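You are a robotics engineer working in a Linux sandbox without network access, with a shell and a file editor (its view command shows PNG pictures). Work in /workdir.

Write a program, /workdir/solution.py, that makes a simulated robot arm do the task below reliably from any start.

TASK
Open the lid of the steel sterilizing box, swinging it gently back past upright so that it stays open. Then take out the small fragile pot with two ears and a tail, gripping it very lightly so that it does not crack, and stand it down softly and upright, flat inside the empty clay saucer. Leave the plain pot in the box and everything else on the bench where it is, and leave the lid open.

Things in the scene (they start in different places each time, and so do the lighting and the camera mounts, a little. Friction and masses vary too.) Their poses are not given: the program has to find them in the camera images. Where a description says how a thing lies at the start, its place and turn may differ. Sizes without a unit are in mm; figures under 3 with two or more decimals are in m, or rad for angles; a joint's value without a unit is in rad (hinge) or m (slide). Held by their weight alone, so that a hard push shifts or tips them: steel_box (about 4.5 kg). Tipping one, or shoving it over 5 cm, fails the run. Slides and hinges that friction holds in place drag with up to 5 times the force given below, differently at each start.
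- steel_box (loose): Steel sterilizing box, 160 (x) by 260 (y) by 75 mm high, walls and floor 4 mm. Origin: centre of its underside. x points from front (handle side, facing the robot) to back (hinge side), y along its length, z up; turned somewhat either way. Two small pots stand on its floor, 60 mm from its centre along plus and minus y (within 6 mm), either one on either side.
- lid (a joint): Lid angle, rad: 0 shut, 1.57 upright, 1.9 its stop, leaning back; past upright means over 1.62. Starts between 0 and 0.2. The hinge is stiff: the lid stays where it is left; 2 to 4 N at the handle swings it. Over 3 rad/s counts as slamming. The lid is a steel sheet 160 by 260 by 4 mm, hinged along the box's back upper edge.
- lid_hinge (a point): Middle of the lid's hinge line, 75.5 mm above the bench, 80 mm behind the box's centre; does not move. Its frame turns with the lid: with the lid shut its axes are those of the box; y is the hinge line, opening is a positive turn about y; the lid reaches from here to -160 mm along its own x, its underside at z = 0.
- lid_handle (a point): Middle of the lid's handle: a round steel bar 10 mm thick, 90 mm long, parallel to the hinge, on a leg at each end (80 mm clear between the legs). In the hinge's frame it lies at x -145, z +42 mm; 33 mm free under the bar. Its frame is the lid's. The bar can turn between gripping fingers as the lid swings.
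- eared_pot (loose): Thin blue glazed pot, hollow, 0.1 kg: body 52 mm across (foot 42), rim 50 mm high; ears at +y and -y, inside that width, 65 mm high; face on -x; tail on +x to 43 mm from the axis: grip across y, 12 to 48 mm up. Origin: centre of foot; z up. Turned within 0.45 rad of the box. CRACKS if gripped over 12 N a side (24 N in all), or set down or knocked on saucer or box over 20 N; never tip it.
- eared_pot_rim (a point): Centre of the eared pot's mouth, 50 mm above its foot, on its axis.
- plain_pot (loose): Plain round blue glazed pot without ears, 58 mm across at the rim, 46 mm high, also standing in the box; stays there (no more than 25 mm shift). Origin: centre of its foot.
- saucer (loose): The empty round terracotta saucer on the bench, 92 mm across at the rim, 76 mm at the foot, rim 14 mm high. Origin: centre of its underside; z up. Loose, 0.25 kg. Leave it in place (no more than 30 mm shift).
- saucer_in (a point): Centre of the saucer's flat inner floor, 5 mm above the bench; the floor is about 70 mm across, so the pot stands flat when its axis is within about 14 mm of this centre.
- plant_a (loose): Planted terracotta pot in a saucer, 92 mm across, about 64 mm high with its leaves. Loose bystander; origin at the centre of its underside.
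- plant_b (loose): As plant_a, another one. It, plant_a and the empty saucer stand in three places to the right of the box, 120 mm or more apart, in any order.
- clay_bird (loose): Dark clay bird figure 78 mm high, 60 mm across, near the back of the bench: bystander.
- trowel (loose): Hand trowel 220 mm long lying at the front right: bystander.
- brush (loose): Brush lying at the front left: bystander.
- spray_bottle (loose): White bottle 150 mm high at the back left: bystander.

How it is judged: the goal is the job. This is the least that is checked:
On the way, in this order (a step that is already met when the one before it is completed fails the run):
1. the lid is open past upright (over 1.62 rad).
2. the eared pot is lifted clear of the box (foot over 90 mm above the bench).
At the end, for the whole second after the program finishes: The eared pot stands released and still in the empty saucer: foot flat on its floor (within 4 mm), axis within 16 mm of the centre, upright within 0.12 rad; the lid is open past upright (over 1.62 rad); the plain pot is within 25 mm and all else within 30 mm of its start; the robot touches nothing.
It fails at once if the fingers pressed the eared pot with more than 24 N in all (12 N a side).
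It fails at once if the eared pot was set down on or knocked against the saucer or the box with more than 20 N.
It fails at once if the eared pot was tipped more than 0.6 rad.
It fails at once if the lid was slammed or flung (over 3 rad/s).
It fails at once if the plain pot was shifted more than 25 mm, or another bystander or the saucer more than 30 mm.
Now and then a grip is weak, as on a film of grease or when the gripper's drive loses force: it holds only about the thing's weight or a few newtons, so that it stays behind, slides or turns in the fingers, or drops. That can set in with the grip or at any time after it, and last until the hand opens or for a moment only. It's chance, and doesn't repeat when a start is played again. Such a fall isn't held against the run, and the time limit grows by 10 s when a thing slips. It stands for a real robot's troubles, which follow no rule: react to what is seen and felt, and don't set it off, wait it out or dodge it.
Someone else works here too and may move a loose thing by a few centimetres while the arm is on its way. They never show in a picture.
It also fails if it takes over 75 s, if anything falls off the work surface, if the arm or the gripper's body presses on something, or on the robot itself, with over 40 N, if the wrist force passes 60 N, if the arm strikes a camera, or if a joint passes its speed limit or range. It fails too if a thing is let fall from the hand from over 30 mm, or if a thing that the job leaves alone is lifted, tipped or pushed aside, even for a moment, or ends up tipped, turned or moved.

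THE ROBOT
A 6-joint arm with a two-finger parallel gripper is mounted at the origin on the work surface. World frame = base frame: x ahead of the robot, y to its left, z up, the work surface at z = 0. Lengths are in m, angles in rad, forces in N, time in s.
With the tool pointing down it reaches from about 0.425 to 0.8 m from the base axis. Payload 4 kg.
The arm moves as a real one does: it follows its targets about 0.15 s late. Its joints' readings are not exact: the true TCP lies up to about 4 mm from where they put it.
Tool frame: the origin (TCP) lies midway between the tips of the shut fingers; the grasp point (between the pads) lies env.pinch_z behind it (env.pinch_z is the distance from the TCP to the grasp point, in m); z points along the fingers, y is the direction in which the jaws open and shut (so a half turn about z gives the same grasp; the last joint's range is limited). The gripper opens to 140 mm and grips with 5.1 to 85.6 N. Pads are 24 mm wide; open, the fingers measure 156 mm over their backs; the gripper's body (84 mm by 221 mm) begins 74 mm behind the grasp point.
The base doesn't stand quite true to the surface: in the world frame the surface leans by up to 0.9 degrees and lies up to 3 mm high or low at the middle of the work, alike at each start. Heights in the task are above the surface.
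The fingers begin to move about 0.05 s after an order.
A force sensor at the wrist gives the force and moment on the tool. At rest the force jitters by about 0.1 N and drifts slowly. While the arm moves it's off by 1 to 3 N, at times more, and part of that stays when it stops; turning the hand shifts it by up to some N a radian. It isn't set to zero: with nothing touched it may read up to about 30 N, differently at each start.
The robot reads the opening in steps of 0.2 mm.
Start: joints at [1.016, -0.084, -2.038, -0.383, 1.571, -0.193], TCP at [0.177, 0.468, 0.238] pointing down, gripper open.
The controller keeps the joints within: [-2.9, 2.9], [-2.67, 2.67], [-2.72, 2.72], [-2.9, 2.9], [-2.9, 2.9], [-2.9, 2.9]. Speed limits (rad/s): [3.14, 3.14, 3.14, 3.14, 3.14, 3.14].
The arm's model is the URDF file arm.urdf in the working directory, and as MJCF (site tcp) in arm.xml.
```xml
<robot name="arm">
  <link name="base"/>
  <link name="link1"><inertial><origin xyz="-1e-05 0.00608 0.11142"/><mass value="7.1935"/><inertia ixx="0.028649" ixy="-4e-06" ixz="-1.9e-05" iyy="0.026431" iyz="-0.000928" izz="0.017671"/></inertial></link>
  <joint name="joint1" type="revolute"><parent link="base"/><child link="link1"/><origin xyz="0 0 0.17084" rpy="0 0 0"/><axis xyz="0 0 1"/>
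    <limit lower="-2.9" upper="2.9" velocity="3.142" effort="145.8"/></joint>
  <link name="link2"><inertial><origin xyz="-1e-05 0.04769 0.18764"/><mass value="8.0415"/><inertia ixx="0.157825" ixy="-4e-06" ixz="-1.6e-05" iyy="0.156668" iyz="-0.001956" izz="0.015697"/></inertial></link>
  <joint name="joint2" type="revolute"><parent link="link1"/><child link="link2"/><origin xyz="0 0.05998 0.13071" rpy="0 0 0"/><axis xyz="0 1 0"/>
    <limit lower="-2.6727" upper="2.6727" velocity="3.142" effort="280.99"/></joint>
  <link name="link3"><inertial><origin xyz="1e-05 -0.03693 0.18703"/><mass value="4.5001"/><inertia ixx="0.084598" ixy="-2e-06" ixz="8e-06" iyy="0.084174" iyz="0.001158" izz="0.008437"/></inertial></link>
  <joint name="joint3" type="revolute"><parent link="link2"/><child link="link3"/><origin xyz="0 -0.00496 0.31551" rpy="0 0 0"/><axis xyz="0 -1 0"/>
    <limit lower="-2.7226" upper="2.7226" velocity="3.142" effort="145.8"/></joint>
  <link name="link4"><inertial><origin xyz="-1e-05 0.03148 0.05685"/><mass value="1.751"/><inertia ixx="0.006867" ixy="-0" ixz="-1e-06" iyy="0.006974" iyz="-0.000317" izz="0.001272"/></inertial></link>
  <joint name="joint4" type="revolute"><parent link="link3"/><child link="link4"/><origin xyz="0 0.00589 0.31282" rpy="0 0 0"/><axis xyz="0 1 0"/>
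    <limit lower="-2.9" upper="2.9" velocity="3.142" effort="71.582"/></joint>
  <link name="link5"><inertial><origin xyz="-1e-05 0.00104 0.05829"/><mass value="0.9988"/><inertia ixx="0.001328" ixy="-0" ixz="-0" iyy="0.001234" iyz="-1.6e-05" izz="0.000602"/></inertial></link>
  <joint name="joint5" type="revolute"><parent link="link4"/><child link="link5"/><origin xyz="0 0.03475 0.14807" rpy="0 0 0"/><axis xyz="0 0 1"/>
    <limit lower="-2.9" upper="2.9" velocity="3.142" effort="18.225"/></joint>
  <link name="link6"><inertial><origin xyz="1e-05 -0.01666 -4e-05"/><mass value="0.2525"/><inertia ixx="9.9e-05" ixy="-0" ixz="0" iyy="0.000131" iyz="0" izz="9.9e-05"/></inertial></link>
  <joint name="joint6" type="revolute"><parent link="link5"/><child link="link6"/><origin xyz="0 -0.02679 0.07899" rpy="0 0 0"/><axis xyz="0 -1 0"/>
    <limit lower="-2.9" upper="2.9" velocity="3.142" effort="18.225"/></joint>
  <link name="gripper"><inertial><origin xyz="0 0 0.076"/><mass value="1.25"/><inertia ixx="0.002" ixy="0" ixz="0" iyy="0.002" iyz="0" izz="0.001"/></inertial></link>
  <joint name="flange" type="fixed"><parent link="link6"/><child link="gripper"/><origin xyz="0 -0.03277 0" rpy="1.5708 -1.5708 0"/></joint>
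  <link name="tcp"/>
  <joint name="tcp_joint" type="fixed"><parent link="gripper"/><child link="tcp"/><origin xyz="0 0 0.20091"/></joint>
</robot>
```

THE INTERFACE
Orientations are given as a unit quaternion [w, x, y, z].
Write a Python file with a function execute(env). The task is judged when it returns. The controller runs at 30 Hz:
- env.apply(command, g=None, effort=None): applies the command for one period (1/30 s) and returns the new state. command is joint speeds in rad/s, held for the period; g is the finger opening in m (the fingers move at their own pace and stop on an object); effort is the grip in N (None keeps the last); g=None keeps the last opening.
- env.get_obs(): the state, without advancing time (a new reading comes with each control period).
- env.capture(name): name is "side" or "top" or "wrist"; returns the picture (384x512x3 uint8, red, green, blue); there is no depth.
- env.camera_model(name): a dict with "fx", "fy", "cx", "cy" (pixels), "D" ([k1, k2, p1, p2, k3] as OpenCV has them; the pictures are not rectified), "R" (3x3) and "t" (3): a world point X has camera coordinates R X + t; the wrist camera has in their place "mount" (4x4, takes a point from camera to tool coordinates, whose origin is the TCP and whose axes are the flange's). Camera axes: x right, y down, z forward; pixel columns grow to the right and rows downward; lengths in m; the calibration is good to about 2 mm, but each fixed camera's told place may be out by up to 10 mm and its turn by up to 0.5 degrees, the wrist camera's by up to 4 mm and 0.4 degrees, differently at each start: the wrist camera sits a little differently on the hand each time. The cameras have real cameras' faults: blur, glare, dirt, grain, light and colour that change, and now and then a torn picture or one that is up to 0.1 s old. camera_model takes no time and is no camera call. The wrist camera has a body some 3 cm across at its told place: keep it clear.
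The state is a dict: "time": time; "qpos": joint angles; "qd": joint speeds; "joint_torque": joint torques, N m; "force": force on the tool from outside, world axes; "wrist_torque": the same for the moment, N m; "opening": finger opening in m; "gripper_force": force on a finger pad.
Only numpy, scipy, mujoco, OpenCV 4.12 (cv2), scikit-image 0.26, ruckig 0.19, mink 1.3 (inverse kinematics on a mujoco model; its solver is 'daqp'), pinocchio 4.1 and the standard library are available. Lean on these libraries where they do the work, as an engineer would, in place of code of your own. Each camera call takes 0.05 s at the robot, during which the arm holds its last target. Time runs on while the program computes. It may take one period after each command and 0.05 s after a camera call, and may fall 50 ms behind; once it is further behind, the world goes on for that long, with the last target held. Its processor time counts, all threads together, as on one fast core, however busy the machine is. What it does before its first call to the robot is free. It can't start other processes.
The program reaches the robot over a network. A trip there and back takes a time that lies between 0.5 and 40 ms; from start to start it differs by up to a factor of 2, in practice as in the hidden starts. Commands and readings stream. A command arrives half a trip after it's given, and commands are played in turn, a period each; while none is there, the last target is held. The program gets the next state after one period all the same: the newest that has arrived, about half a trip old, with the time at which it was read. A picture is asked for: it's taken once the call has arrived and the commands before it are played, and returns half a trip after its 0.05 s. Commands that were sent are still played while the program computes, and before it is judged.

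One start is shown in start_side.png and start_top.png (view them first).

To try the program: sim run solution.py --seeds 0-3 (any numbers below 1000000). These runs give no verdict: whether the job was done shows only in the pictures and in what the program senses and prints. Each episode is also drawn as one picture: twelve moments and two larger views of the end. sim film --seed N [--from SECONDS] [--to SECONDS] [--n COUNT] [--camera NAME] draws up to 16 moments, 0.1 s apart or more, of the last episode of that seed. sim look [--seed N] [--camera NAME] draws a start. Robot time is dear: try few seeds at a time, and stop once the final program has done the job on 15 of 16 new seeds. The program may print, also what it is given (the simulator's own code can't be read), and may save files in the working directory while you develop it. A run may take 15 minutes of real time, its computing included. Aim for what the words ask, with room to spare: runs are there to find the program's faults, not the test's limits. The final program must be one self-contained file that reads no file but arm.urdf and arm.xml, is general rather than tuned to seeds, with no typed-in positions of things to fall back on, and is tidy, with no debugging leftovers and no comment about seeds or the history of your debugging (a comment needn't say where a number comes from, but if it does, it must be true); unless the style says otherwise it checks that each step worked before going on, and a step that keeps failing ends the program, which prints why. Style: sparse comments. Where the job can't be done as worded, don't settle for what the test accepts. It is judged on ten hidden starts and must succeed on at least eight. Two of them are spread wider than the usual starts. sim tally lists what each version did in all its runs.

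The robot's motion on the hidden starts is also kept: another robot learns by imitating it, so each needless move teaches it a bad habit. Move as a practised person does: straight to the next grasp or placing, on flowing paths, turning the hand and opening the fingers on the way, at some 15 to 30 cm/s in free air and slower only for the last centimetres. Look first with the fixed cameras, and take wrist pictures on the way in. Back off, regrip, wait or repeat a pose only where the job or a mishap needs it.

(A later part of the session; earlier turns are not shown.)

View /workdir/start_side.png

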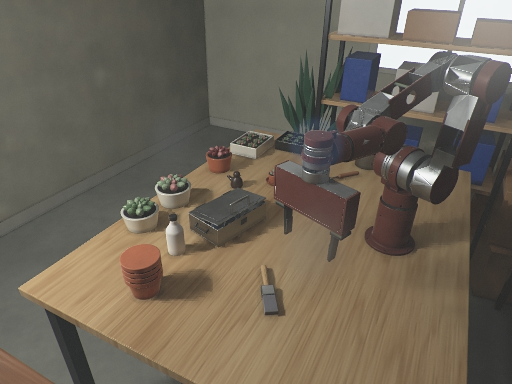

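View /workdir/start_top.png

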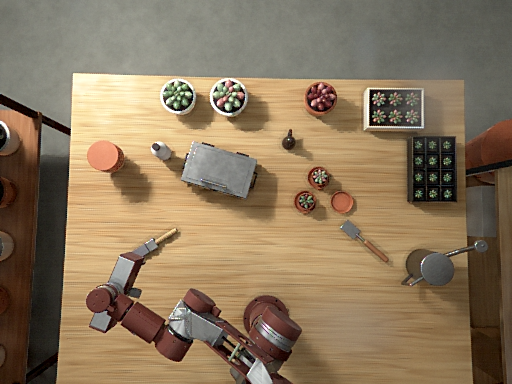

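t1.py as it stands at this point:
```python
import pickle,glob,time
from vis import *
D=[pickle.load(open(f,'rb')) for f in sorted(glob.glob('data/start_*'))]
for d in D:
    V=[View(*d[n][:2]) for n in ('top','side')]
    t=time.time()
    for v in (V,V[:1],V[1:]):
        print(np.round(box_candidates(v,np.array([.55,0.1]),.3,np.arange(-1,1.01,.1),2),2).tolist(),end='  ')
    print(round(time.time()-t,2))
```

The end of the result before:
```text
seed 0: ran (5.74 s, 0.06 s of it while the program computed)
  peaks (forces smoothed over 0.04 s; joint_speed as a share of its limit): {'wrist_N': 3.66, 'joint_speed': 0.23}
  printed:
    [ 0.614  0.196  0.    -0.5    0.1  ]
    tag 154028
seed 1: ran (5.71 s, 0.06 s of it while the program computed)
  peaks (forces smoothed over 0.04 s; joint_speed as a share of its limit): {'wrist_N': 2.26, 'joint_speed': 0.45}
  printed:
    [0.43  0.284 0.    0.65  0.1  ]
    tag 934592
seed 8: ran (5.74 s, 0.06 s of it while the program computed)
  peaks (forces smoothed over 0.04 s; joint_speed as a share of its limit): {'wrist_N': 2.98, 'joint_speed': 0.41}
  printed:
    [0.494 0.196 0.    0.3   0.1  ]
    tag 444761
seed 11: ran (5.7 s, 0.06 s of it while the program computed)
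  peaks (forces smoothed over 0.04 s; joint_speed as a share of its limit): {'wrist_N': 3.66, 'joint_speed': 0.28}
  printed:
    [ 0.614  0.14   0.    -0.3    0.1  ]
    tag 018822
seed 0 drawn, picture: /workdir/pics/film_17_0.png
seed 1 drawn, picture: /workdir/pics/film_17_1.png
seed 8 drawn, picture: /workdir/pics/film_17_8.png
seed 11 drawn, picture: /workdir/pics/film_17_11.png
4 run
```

```bash
cd /workdir; python - <<'E'
import pickle,glob,cv2,numpy as np
R=[pickle.load(open(f,'rb')) for f in sorted(glob.glob('data/run_*'))]
def grid(ims,c): return np.vstack([np.hstack(ims[i:i+c]) for i in range(0,len(ims),c)])[:,:,::-1]
cv2.imwrite('m.png',grid([r[1][i][1][:300] for r in R for i in (2,4,6,8)],4))
cv2.imwrite('m2.png',cv2.resize(grid([r[1][8][1][20:290,80:440] for r in R],2),None,fx=2.5,fy=2.5,interpolation=cv2.INTER_CUBIC))
for r in R:
    q0=r[1][0][3]['qpos']; qc=q0+np.cumsum([l[0] for l in r[0]],0)/30
    print((r[0][-1][3]['qpos']-qc[-1]).round(4), [round(p[4]['time']-p[3]['time'],3) for p in r[1]])
r=R[0]
q0=r[1][0][3]['qpos']; qc=q0+np.cumsum([l[0] for l in r[0]],0)/30
for l,q in list(zip(r[0],qc))[::2]: print(round(l[3]['time'],3),round(q[0],4),round(l[3]['qpos'][0],4),round(l[0][0],3),round(l[3]['qd'][0],3),l[3]['force'].round(1),round(l[1],4),round(l[3]['opening'],4))
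E
```

View /workdir/m.png

View /workdir/m2.png

```text
[-0.0002 -0.0052  0.0006 -0.0045 -0.0001 -0.    ] [0.058, 0.058, 0.058, 0.058, 0.058, 0.058, 0.058, 0.058, 0.058, 0.058, 0.058]
[-0.0002 -0.0051  0.0005 -0.0046 -0.0001  0.    ] [0.058, 0.067, 0.067, 0.058, 0.058, 0.067, 0.067, 0.058, 0.067, 0.058, 0.058]
[-0.0002 -0.0052  0.0006 -0.0045 -0.     -0.    ] [0.058, 0.058, 0.058, 0.058, 0.067, 0.067, 0.067, 0.067, 0.067, 0.058, 0.058]
[-0.0003 -0.0052  0.0006 -0.0045 -0.     -0.    ] [0.058, 0.058, 0.058, 0.058, 0.058, 0.067, 0.058, 0.058, 0.058, 0.058, 0.058]
0.208 1.0166 1.0166 -0.001 0.001 [-6.1  4.  -4.6] 0.14 0.1404
0.275 1.0156 1.0166 -0.022 -0.0 [-6.   4.  -4.6] 0.1399 0.1402
0.342 1.0119 1.0166 -0.07 -0.003 [-6.1  4.1 -4.8] 0.1397 0.14
0.408 1.0037 1.0154 -0.141 -0.037 [-6.4  4.1 -5.4] 0.1391 0.1397
0.475 0.9898 1.0114 -0.233 -0.087 [-6.9  4.2 -5.1] 0.1381 0.1393
0.542 0.9692 1.0033 -0.337 -0.161 [-7.4  4.6 -4.9] 0.1367 0.1384
0.608 0.941 0.9896 -0.451 -0.251 [-6.5  5.5 -4.9] 0.1347 0.1371
0.675 0.9053 0.9696 -0.564 -0.352 [-6.5  4.7 -5.8] 0.1323 0.1352
0.742 0.8623 0.9427 -0.67 -0.457 [-7.1  4.4 -5.4] 0.1294 0.133
0.808 0.8131 0.9086 -0.76 -0.565 [-6.3  3.7 -4.5] 0.126 0.1302
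0.875 0.7591 0.8676 -0.824 -0.664 [-6.   3.2 -4.8] 0.1224 0.1272
0.942 0.7024 0.8204 -0.857 -0.748 [-5.7  3.3 -4.8] 0.1186 0.1237
1.008 0.6452 0.7685 -0.856 -0.807 [-6.8  4.4 -3.4] 0.1147 0.1198
1.075 0.5888 0.7135 -0.841 -0.837 [-6.3  4.4 -5. ] 0.1108 0.1161
1.142 0.5337 0.6573 -0.821 -0.843 [-6.2  4.2 -7.8] 0.1069 0.1122
1.208 0.4802 0.6015 -0.797 -0.833 [-5.2  5.1 -4.4] 0.1031 0.1083
1.275 0.4285 0.5464 -0.769 -0.818 [-6.7  5.  -5.4] 0.0992 0.1044
1.342 0.3788 0.4927 -0.738 -0.793 [-6.8  3.5 -5.8] 0.0953 0.1005
1.467 0.3312 0.3986 -0.704 -0.628 [-1.7  0.2 -5.6] 0.0914 0.0944
1.533 0.2867 0.3675 -0.654 -0.392 [-7.3  4.3 -5.5] 0.0876 0.0922
1.6 0.2465 0.3338 -0.585 -0.601 [-8.7  4.8 -4.4] 0.084 0.0888
1.667 0.2115 0.2942 -0.505 -0.573 [-6.3  3.8 -4. ] 0.0806 0.0851
1.733 0.1821 0.2562 -0.42 -0.566 [-5.3  4.4 -4.2] 0.0777 0.0818
1.858 0.1583 0.1976 -0.335 -0.29 [-4.7  0.7 -4.9] 0.0753 0.0779
1.925 0.1401 0.1815 -0.254 -0.263 [-7.   4.9 -5.7] 0.0733 0.0759
1.992 0.1269 0.1614 -0.18 -0.303 [-5.3  3.1 -5.2] 0.0719 0.074
2.058 0.1181 0.1439 -0.116 -0.226 [-5.6  3.2 -4.4] 0.0709 0.0725
2.183 0.1131 0.1216 -0.064 -0.111 [-4.7  2.5 -5.3] 0.0703 0.0707
2.25 0.1107 0.1169 -0.027 -0.04 [-6.   3.  -4.6] 0.0701 0.0705
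2.317 0.1101 0.1143 -0.005 -0.042 [-5.6  3.3 -5. ] 0.07 0.0701
2.383 0.1101 0.1121 0.0 -0.021 [-5.6  3.4 -4.4] 0.07 0.0701
2.45 0.1101 0.1113 0.0 -0.006 [-5.8  3.7 -4.4] 0.07 0.0701
2.575 0.1101 0.1109 0.0 -0.001 [-6.1  3.7 -4.5] 0.07 0.0701
2.642 0.1101 0.1107 0.0 -0.003 [-6.2  3.8 -4.5] 0.07 0.0701
2.708 0.1101 0.1106 0.0 -0.002 [-6.1  3.6 -4.7] 0.07 0.0701
2.775 0.1101 0.1104 0.0 -0.002 [-6.   3.7 -4.6] 0.07 0.0701
2.842 0.1101 0.1103 0.0 -0.002 [-5.8  3.6 -4.3] 0.07 0.0701
2.908 0.1101 0.1102 0.0 -0.002 [-6.   3.9 -4.5] 0.07 0.0701
3.033 0.1101 0.11 0.0 -0.0 [-6.   3.7 -4.3] 0.07 0.0701
3.1 0.1101 0.11 0.0 -0.0 [-6.   3.8 -4.6] 0.07 0.0701
3.167 0.1101 0.11 0.0 0.001 [-6.3  3.5 -4.2] 0.07 0.0701
3.233 0.1101 0.11 -0.0 0.0 [-5.8  3.1 -3.7] 0.07 0.0701
3.3 0.1101 0.11 -0.0 -0.0 [-6.1  3.7 -4.1] 0.07 0.0701
3.367 0.1101 0.11 -0.0 -0.001 [-6.2  4.7 -4.2] 0.07 0.0701
3.492 0.1101 0.1098 -0.0 -0.003 [-6.1  3.1 -5.6] 0.07 0.0701
3.558 0.1101 0.1099 0.0 0.005 [-6.6  3.7 -3.7] 0.07 0.0701
3.625 0.1101 0.1099 0.0 -0.003 [-5.   3.9 -3. ] 0.07 0.0701
3.692 0.1101 0.1098 -0.0 0.001 [-7.   4.7 -4.2] 0.07 0.0701
3.758 0.1101 0.1098 -0.0 -0.001 [-6.2  4.3 -5.4] 0.07 0.0701
3.825 0.1101 0.1097 -0.0 -0.001 [-5.6  3.3 -6.3] 0.07 0.0701
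3.892 0.1101 0.1098 0.0 0.002 [-5.8  3.9 -5.5] 0.07 0.0701
3.958 0.1101 0.1098 0.0 -0.001 [-5.8  4.2 -4.8] 0.07 0.0701
4.025 0.1101 0.1098 0.0 0.001 [-5.9  4.  -4.4] 0.07 0.0701
4.092 0.1101 0.1099 0.0 -0.001 [-6.1  3.6 -4.4] 0.07 0.0701
4.158 0.1101 0.1098 0.0 -0.0 [-6.1  3.6 -4.9] 0.07 0.0701
4.225 0.1101 0.1099 0.0 0.001 [-6.2  3.9 -4.3] 0.07 0.0701
```

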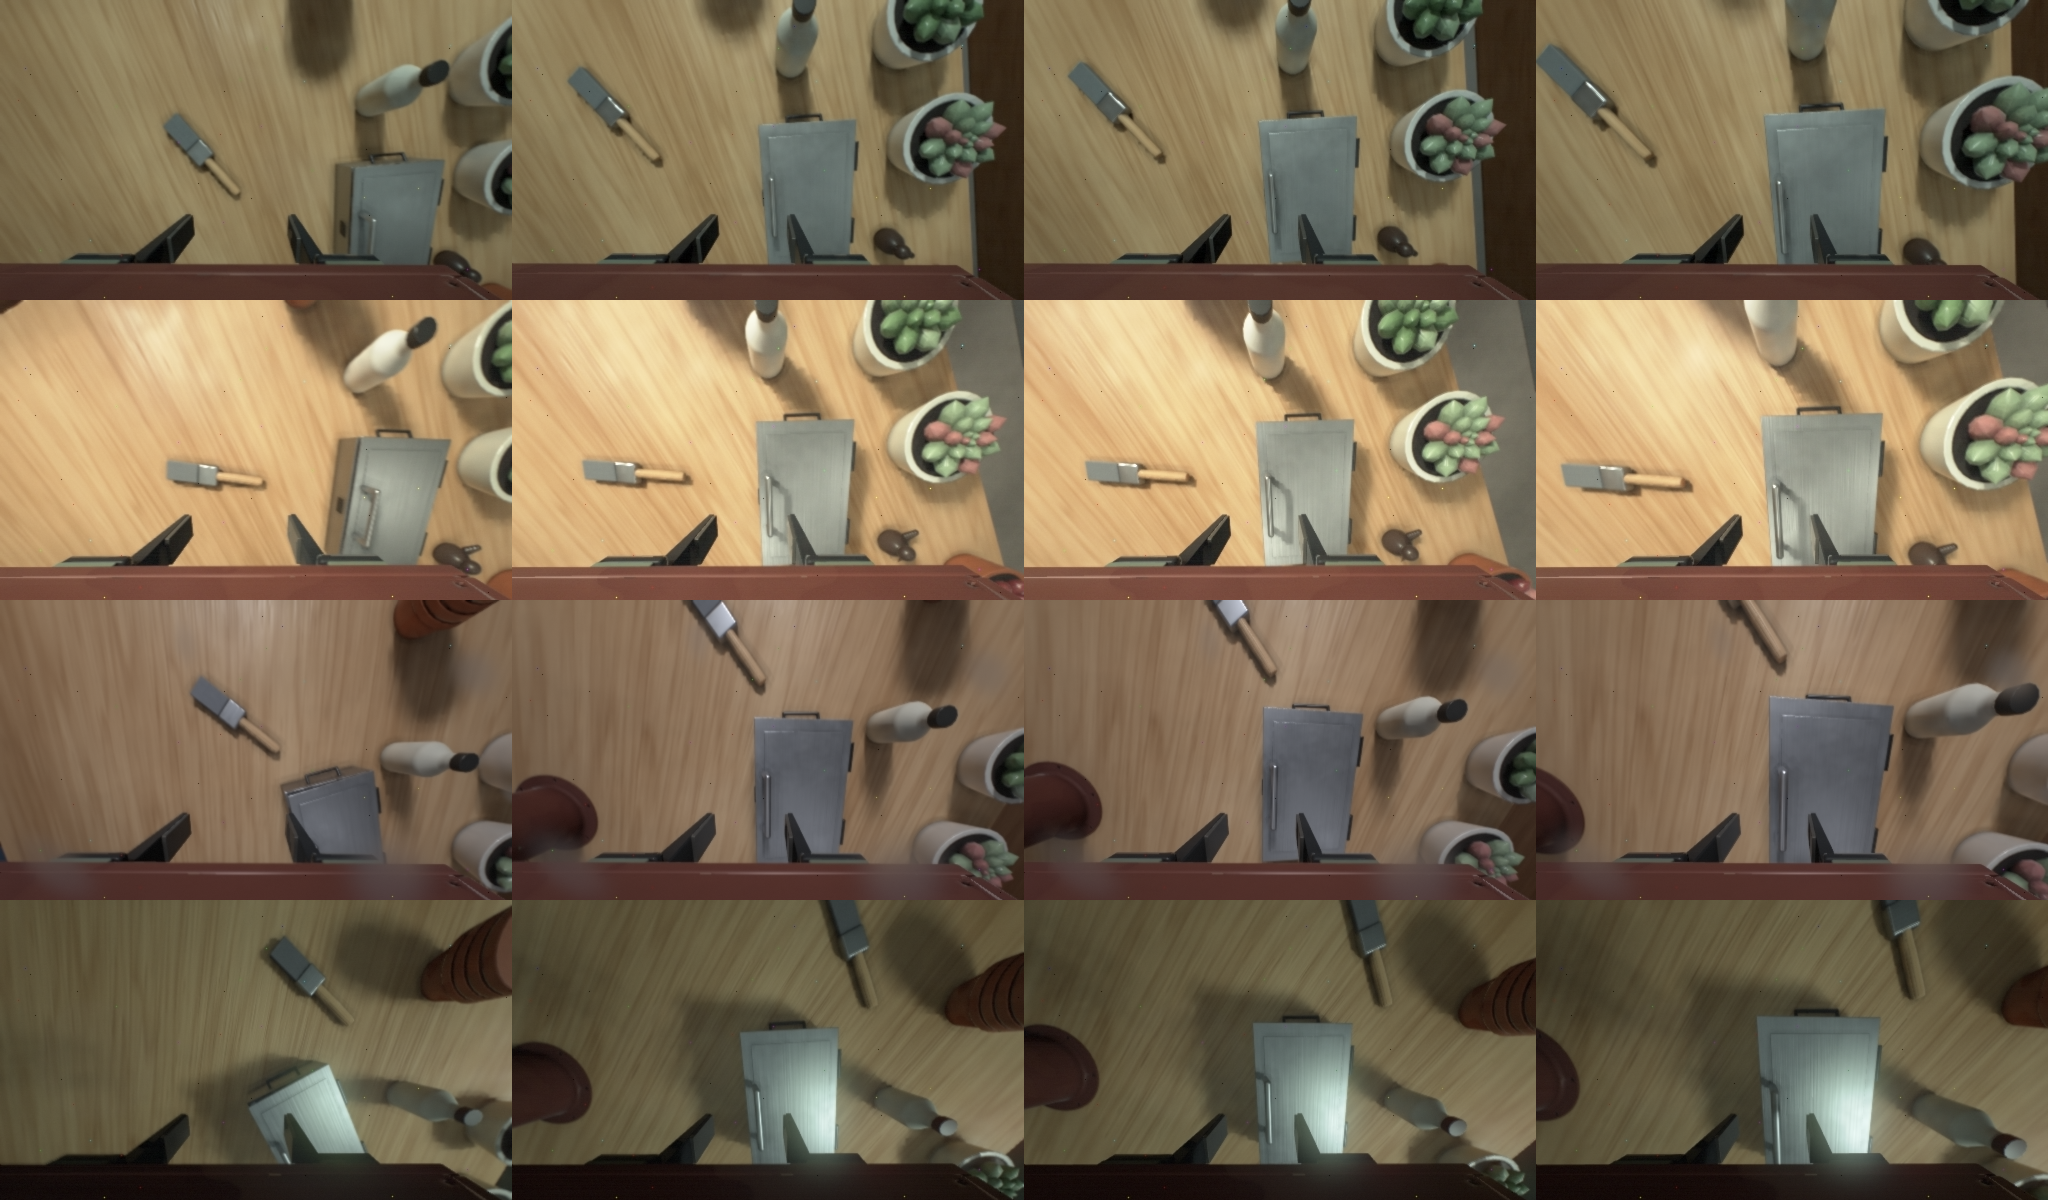

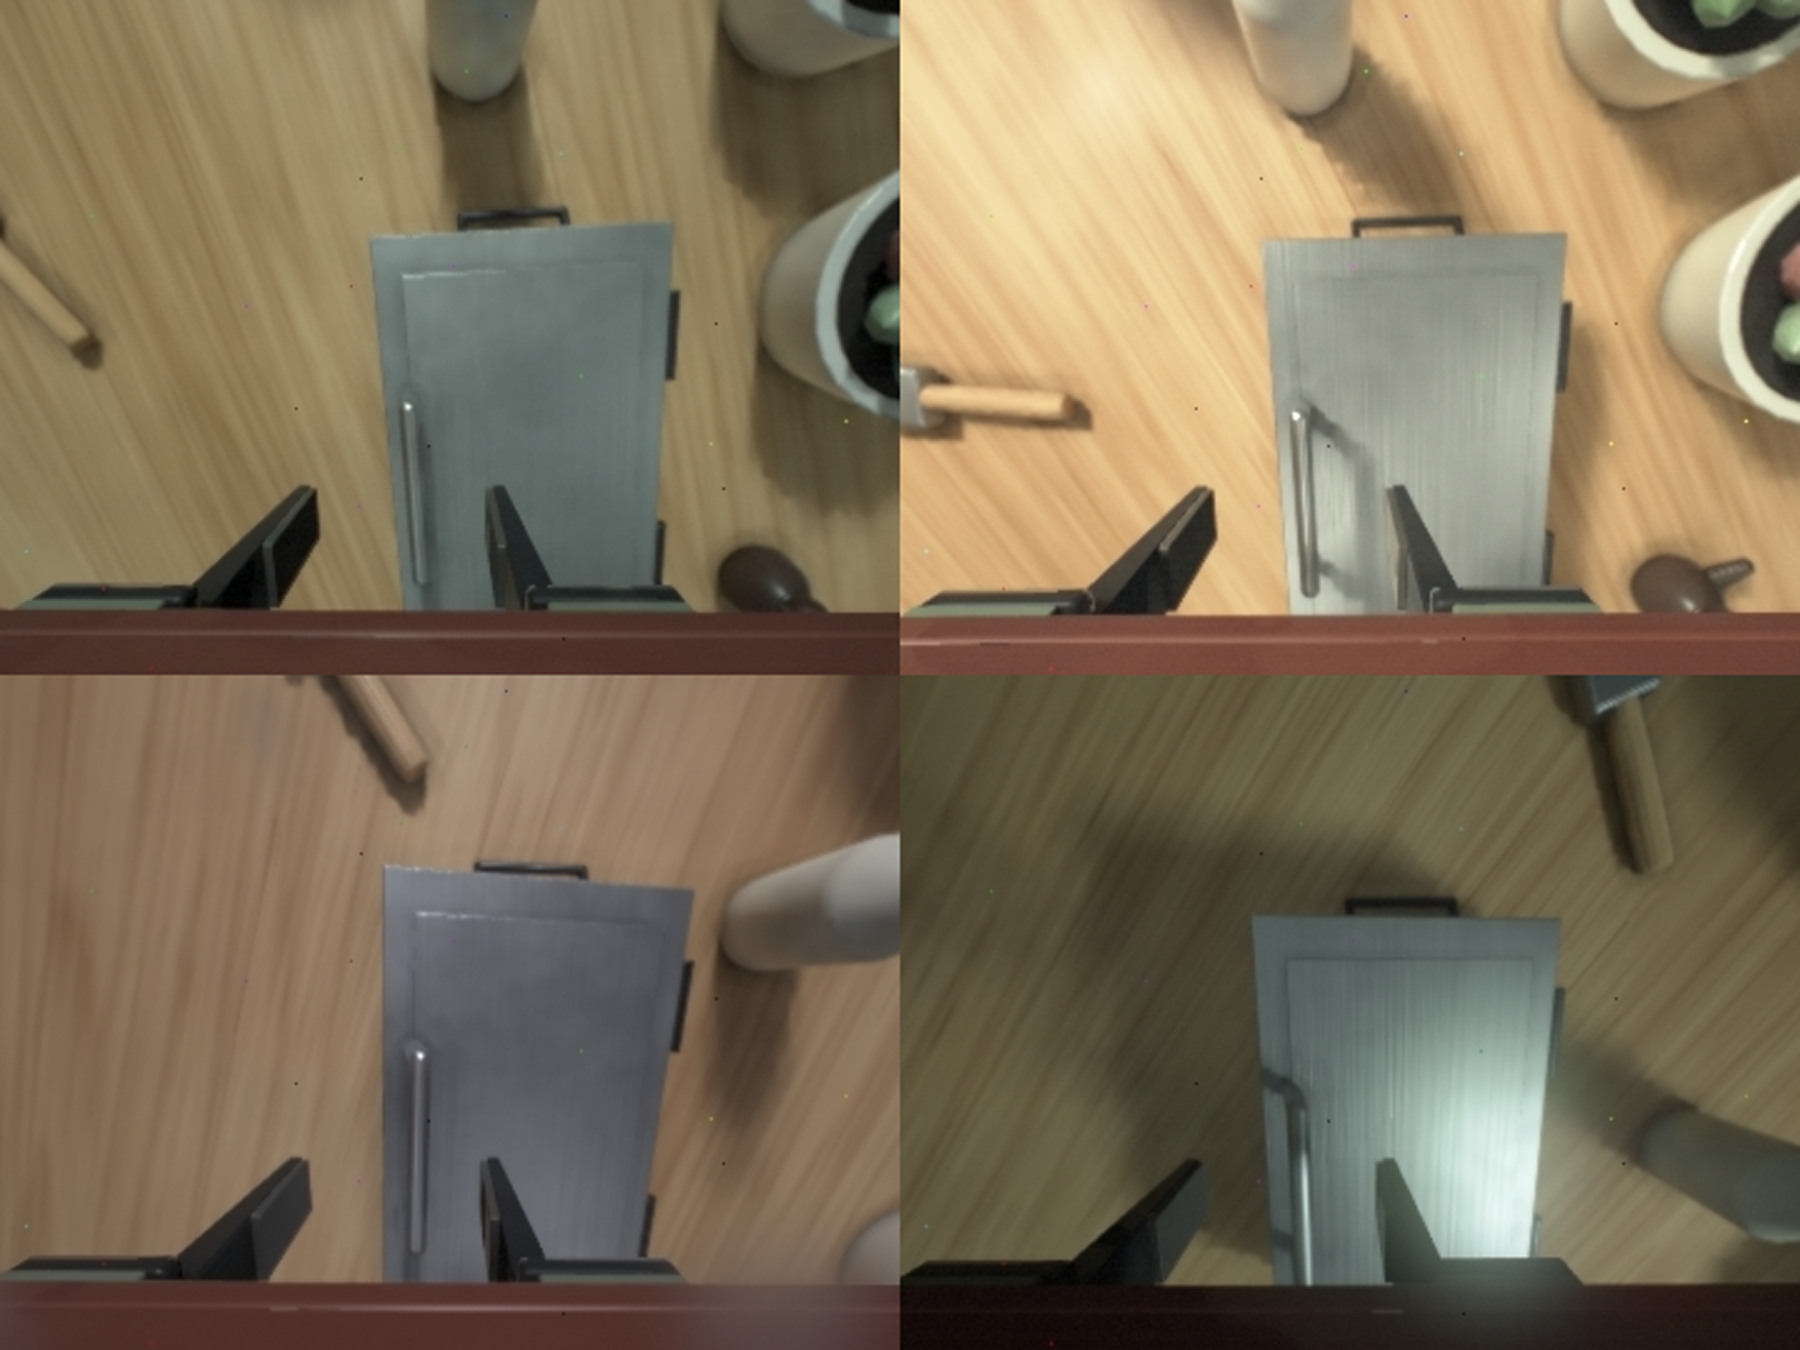

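```bash
cd /workdir; cat >> vis.py <<'E'


def segment(a, b, count):
    """Short pieces (count, 2, 3) of a straight edge."""
    a, b = np.array(a, float), np.array(b, float)
    share = (np.arange(count) + 0.5)[:, None, None] / count + np.array([0, 0.01])[:, None]
    return a + share * (b - a)


def box_edges(box, eye):
    """The edges of box and lid that show from eye, as a function of (x, y, z, yaw, lid angle)."""
    eye = (eye - box[:3]) @ rot_z(box[3])
    lid_eye = (eye - [BOX_X, 0, HINGE_Z]) @ rot_y(box[4])
    z = LID_T if lid_eye[2] > 0 else 0
    lid = [segment((-LID_LEN, -BOX_Y, z), (-LID_LEN, BOX_Y, z), 26)]
    lid += [segment((-LID_LEN, y, z), (0, y, z), 20) for y in (-BOX_Y, BOX_Y)]
    body = [np.zeros((0, 2, 3))]
    if lid_eye[2] > 0:
        lid += [segment((0, a, z), (0, b, z), n) for a, b, n in ((-BOX_Y, -0.095, 6), (-0.045, 0.045, 12), (0.095, BOX_Y, 6))]
    opened = box[4] > 0.8
    for side in (-1, 1):
        y = side * BOX_Y
        facing = side * eye[1] > BOX_Y + 0.04
        if facing:
            body += [segment((-BOX_X, y, 0), (BOX_X, y, 0), 10)]
            body += [segment((x, y, 0), (x, y, BOX_H), 4) for x in (-BOX_X, BOX_X)]
        if facing or opened:
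            body += [segment((-BOX_X, y, BOX_H), (BOX_X * 0.6, y, BOX_H), 12)]
    facing = eye[0] < -BOX_X - 0.04
    if facing:
        body += [segment((-BOX_X, -BOX_Y, 0), (-BOX_X, BOX_Y, 0), 14)]
    if facing or opened:
        body += [segment((-BOX_X, -BOX_Y, BOX_H), (-BOX_X, BOX_Y, BOX_H), 20)]
    lid, body = np.concatenate(lid), np.concatenate(body)
    return lambda p: np.concatenate([lid_to_world(p, lid), box_to_world(p, body)])


def edge_profiles(view, shape, state, spread):
    """Edge strength across each visible model edge, and how far each parameter shifts that edge."""
    pixels = view.project(shape(state))
    at, along = pixels[:, 0], pixels[:, 1] - pixels[:, 0]
    along /= np.linalg.norm(along, axis=1, keepdims=True) + 1e-9
    normal = along[:, ::-1] * [1, -1]
    shift = np.stack([((view.project(shape(state + d)[:, 0]) - at) * normal).sum(1) / 1e-4
                      for d in np.eye(len(state)) * 1e-4], 1)
    reach = int(np.clip(3 * np.linalg.norm(shift * spread, axis=1).max() + 3, 5, 50))
    line = at[:, None] + np.arange(-reach - 1, reach + 2)[:, None] * normal[:, None]
    samples = [view.sample(line + k * along[:, None]) for k in (-1.5, 0, 1.5)]
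    colour = np.log(sum(rgb for rgb, _ in samples) / 3 + 10)
    free = samples[1][1]
    change = colour[:, 2:] - colour[:, :-2]
    size = np.hypot(change.mean(-1), 2.5 * (change[..., 0] - change[..., 2]))
    strength = size / (size + 0.15) * (free[:, 2:] & free[:, :-2])
    keep = free[:, reach + 1]
    return strength[keep], shift[keep]


def fit_edges(views, edges, guess, spread, prior=None):
    """Fit a wire model to the pictures. Returns its parameters and the share of its edges found."""
    rng = np.random.default_rng(0)
    state, spread = np.array(guess, float), np.array(spread, float)
    prior = spread if prior is None else np.array(prior, float)
    for scale in (1.0, 0.25):
        parts = [edge_profiles(view, edges(state, view.eye), state, spread * scale) for view in views]
        parts = [part for part in parts if len(part[0]) >= 8]
        if not parts:
            return state, 0.0
        mean, cov = np.zeros(len(state)), np.diag((spread * scale) ** 2)
        for draws, blur in ((1500, 1.5), (500, 1.0), (300, 0.7), (300, 0.5)):
            tries = mean + rng.standard_normal((draws, len(state))) @ np.linalg.cholesky(cov).T
            tries[0] = mean
            score = -0.005 * (((state + tries - guess) / prior) ** 2).sum(1)
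            for strength, shift in parts:
                width = strength.shape[1]
                table = cv2.GaussianBlur(strength, (9, 1), blur * max(scale, 0.6))
                index = np.clip(tries @ shift.T + width / 2, 0, width - 1).astype(np.int32)
                score += table.ravel()[index + np.arange(len(table)) * width].mean(1) / len(parts)
            best = tries[np.argsort(-score)[:20]]
            mean = best[0]
            cov = (best - mean).T @ (best - mean) / len(best) * 0.7 + np.diag((spread * 0.01) ** 2)
        state = state + mean
    for _ in range(2):
        parts = [edge_profiles(view, edges(state, view.eye), state, spread * 0) for view in views]
        strength, shift = (np.concatenate(part) for part in zip(*parts))
        rows = np.arange(len(strength))
        peak = (strength[:, 3:8] - 0.02 * np.arange(-2, 3) ** 2).argmax(1) + 3
        left, top, right = (strength[rows, peak + k] for k in (-1, 0, 1))
        offset = peak - 5 + np.clip((left - right) / (2 * np.minimum(left + right - 2 * top, -1e-3)), -1, 1)
        found = (top > 0.3) & (top >= np.maximum(left, right))
        change = np.zeros(len(state))
        for _ in range(4):
            weight = found * top / (1 + ((offset - shift @ change) / 0.6) ** 2) / 2
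            change = np.linalg.solve(shift.T * weight @ shift + np.diag(prior ** -2),
                                     shift.T * weight @ offset + (guess - state) / prior ** 2)
        state = state + change
    return state, np.sum(found & (abs(offset - shift @ change) < 1)) / max(len(found), 20)
E
cat > ut.py <<'E'
import pickle,glob,time,sys
def grid(ims,c):
    ims=list(ims)
    while len(ims)%c: ims.append(ims[0]*0)
    return np.vstack([np.hstack(ims[i:i+c]) for i in range(0,len(ims),c)])[:,:,::-1]
def draw(v,pts,k=2,crop=None,col=(0,255,0)):
    im=cv2.resize(v.rgb.clip(0,255).astype(np.uint8),None,fx=k,fy=k,interpolation=cv2.INTER_CUBIC)
    for p in v.project(pts.reshape(-1,3)): cv2.circle(im,tuple(((p+.5)*k-.5).round().astype(int).tolist()),1,col,-1)
    if crop: im=im[crop[0]*k:crop[1]*k,crop[2]*k:crop[3]*k]
    return im
np.set_printoptions(precision=4,suppress=True,linewidth=200)
E
cat > t1.py <<'E'
for f in ('vis','mot','ut'): exec(open(f+'.py').read())
D=[pickle.load(open(f,'rb')) for f in sorted(glob.glob('data/start_*'))]
ims=[];B={}
for f,d in zip(sorted(glob.glob('data/start_*')),D):
    V=[View(*d[n][:2]) for n in ('top','side')]
    x,y,yaw,_=box_candidates(V,np.array([.55,0.1]),.3,np.arange(-1,1.01,.1),1)[0]
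    g=np.array([x,y,0,yaw,.1]); t=time.time()
    a=fit_edges(V[:1],box_edges,g,[.015,.015,.001,.06,.01]);b=fit_edges(V[1:],box_edges,g,[.015,.015,.002,.06,.06])
    print(f[-10:-4],a[0],round(a[1],2),b[0],round(b[1],2),round(time.time()-t,3)); B[f[-10:-4]]=b[0]
    ims.append(draw(V[1],box_edges(b[0],V[1].eye)(b[0])[:,0],3,(160,290,160,320)))
cv2.imwrite('m.png',grid(ims,4))
kin=Kinematics(); ims=[]
for f in sorted(glob.glob('data/run_*')):
    log,pics,_=pickle.load(open(f,'rb')); g=B[f[-10:-4]]; print(f,g)
    for i,(n,im,m,a,b,k) in enumerate(pics):
        if n!='wrist': continue
        v=View(im,m,kin.forward(a['qpos']*.5+b['qpos']*.5)); v.free[256:]=0
        t=time.time();s,q=fit_edges([v],box_edges,g,[.015,.015,.003,.04,.04]); print(i,s,round(q,2),lid_to_world(s,[BAR_X,0,BAR_Z]),round(time.time()-t,3))
        if i in (2,4,8): ims.append(draw(v,box_edges(s,v.eye)(s)[:,0],2,(80,280,180,460)))
cv2.imwrite('m2.png',grid(ims,3))
q0=pics[0][3]['qpos']; qc=q0+np.cumsum([l[0] for l in log],0)/30
for i in list(range(0,12))+list(range(60,len(log),6)): print(i,log[i][3]['qpos']-qc[i])
E
python t1.py
```

View /workdir/m.png

View /workdir/m2.png

```text
018822 [ 0.6051  0.1339  0.     -0.2538  0.0988] 0.61 [ 0.6321  0.1347  0.0002 -0.2412  0.0405] 0.84 0.026
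154028 [ 0.6145  0.1905  0.0001 -0.4723  0.0999] 0.82 [ 0.5954  0.2024 -0.0009 -0.465  -0.0197] 0.8 0.013
228032 [ 0.4717  0.1023  0.0001 -0.2236  0.1005] 0.86 [ 0.4776  0.0999  0.0004 -0.2136  0.0945] 0.7 0.012
312323 [ 0.4234  0.2847  0.0001 -0.2278  0.1005] 0.82 [ 0.4247  0.2839 -0.0004 -0.2085  0.129 ] 0.73 0.013
314228 [ 0.6187  0.1046  0.     -0.0851  0.0993] 0.75 [ 0.6149  0.1221 -0.0008 -0.0686  0.1216] 0.73 0.013
364283 [ 0.6137  0.2046  0.0001 -0.2789  0.0992] 0.71 [ 0.6141  0.2153 -0.0005 -0.2741  0.1001] 0.8 0.013
398304 [ 0.6193  0.1531  0.0001 -0.1975  0.0994] 0.8 [ 0.6227  0.162  -0.0003 -0.1946  0.149 ] 0.8 0.013
444761 [0.4997 0.1969 0.0001 0.2635 0.1005] 0.8 [0.495  0.1841 0.0007 0.2677 0.096 ] 0.77 0.012
632574 [ 0.5774  0.0717  0.     -0.1686  0.0999] 0.65 [ 0.5562  0.0978 -0.0008 -0.0882  0.0669] 0.48 0.013
673842 [ 0.5135  0.2042  0.     -0.5466  0.1003] 0.88 [ 0.5148  0.2132 -0.0005 -0.5308  0.1234] 0.66 0.013
691365 [ 0.5856  0.1088  0.0001 -0.5191  0.0996] 0.68 [ 0.5938  0.1091  0.0004 -0.5207 -0.015 ] 0.82 0.012
934592 [0.4304 0.2886 0.     0.655  0.0992] 0.72 [0.4342 0.2712 0.     0.6667 0.1397] 0.83 0.012
data/run_018822.pkl [ 0.6321  0.1347  0.0002 -0.2412  0.0405]
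2 [ 0.6318  0.1256  0.0008 -0.2448  0.0079] 0.68 [0.569  0.1413 0.1194] 0.008
3 [ 0.6282  0.1253  0.0013 -0.2471  0.02  ] 0.68 [0.566  0.141  0.1217] 0.006
4 [ 0.6247  0.1278  0.0001 -0.2442  0.0429] 0.97 [0.5635 0.1431 0.1238] 0.005
5 [ 0.6227  0.1298  0.0001 -0.2421  0.0407] 0.94 [0.5613 0.1449 0.1235] 0.005
6 [ 0.6226  0.1297  0.0001 -0.2424  0.0411] 0.93 [0.5613 0.1449 0.1235] 0.005
7 [ 0.6222  0.1298 -0.0014 -0.2421  0.0339] 0.85 [0.5605 0.1451 0.121 ] 0.005
8 [ 0.622   0.1296  0.0002 -0.242   0.0471] 0.93 [0.561  0.1447 0.1244] 0.005
data/run_154028.pkl [ 0.5954  0.2024 -0.0009 -0.465  -0.0197]
2 [ 0.6209  0.1801  0.0008 -0.4729 -0.0237] 0.95 [0.5622 0.2101 0.1149] 0.006
3 [ 0.6193  0.1805  0.0014 -0.4735 -0.0179] 0.62 [0.5608 0.2105 0.1163] 0.006
4 [ 0.6143  0.1832  0.0014 -0.4664 -0.0098] 0.84 [0.5559 0.2126 0.1174] 0.005
5 [ 0.6117  0.1846  0.0018 -0.4647  0.003 ] 0.93 [0.5537 0.2137 0.1198] 0.005
6 [ 0.6116  0.1847  0.0014 -0.4669 -0.001 ] 0.84 [0.5535 0.214  0.1188] 0.005
7 [ 0.6108  0.1849 -0.0006 -0.4665 -0.0146] 0.71 [0.5522 0.2144 0.1148] 0.005
8 [ 0.6115  0.1848  0.0023 -0.4633  0.0044] 0.83 [0.5536 0.2137 0.1204] 0.005
data/run_444761.pkl [0.495  0.1841 0.0007 0.2677 0.096 ]
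2 [0.5078 0.1977 0.0014 0.2769 0.0744] 0.62 [0.4487 0.1809 0.1296] 0.006
3 [0.5052 0.1964 0.0022 0.2701 0.0891] 0.86 [0.4467 0.1803 0.1324] 0.005
4 [0.5033 0.197  0.0014 0.2682 0.1038] 0.94 [0.4455 0.1811 0.1337] 0.005
5 [0.5011 0.2013 0.0011 0.2681 0.0829] 0.84 [0.4423 0.1852 0.1304] 0.005
6 [0.501  0.2016 0.0011 0.2679 0.0775] 0.86 [0.4419 0.1854 0.1297] 0.005
7 [ 0.5009  0.2002 -0.0007  0.266   0.099 ] 0.78 [0.4429 0.1843 0.1309] 0.005
8 [0.5007 0.2    0.002  0.2661 0.1097] 0.82 [0.4433 0.1843 0.1351] 0.005
data/run_934592.pkl [0.4342 0.2712 0.     0.6667 0.1397]
2 [0.4453 0.2677 0.0023 0.6865 0.1372] 0.78 [0.4005 0.231  0.1392] 0.006
3 [0.4423 0.2661 0.0032 0.6759 0.1467] 0.93 [0.3976 0.2303 0.1415] 0.005
4 [0.4403 0.2671 0.0032 0.6711 0.1411] 0.95 [0.3951 0.2313 0.1407] 0.005
5 [0.4392 0.2681 0.0031 0.6669 0.1431] 0.95 [0.394  0.2326 0.1409] 0.005
6 [0.4393 0.268  0.0032 0.6664 0.1424] 0.95 [0.394  0.2324 0.1408] 0.005
7 [0.4391 0.2679 0.0014 0.6662 0.1455] 0.95 [0.394  0.2324 0.1395] 0.005
8 [0.4389 0.2679 0.0036 0.6646 0.151 ] 0.95 [0.394  0.2328 0.1425] 0.005
0 [-0.      0.      0.0001  0.     -0.      0.0001]
1 [ 0.0001  0.0001  0.0002  0.     -0.      0.0005]
2 [ 0.0006  0.0005  0.0005  0.0001 -0.      0.0017]
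3 [0.0014 0.0011 0.0012 0.0001 0.     0.004 ]
4 [0.0028 0.0021 0.0022 0.0002 0.0001 0.0076]
5 [0.0047 0.0033 0.0037 0.0004 0.0002 0.012 ]
6 [0.0071 0.0046 0.0055 0.0003 0.0003 0.0177]
7 [ 0.0098  0.006   0.0079 -0.0003  0.0004  0.0247]
8 [ 0.0129  0.0075  0.0106 -0.001   0.0005  0.0329]
9 [ 0.0165  0.0093  0.0132 -0.0015  0.0007  0.0422]
10 [ 0.0204  0.0114  0.0158 -0.0017  0.0008  0.0525]
11 [ 0.0246  0.0137  0.0183 -0.0017  0.001   0.0635]
60 [ 0.002  -0.0064 -0.0008 -0.0034 -0.0005  0.0063]
66 [ 0.0004 -0.005  -0.0001 -0.0044 -0.0001  0.0002]
72 [ 0.0001 -0.0047  0.     -0.0046 -0.0001 -0.    ]
78 [-0.0001 -0.0081  0.005   0.0035 -0.0001 -0.    ]
84 [-0.     -0.0325  0.0329  0.0522 -0.0001  0.    ]
90 [-0.     -0.0401  0.0304  0.0615  0.     -0.    ]
96 [-0.0003 -0.0257  0.0154  0.0337 -0.     -0.    ]
102 [-0.0003 -0.006   0.0022 -0.0004 -0.     -0.    ]
108 [-0.0002 -0.0053  0.0009 -0.0043 -0.     -0.    ]
```

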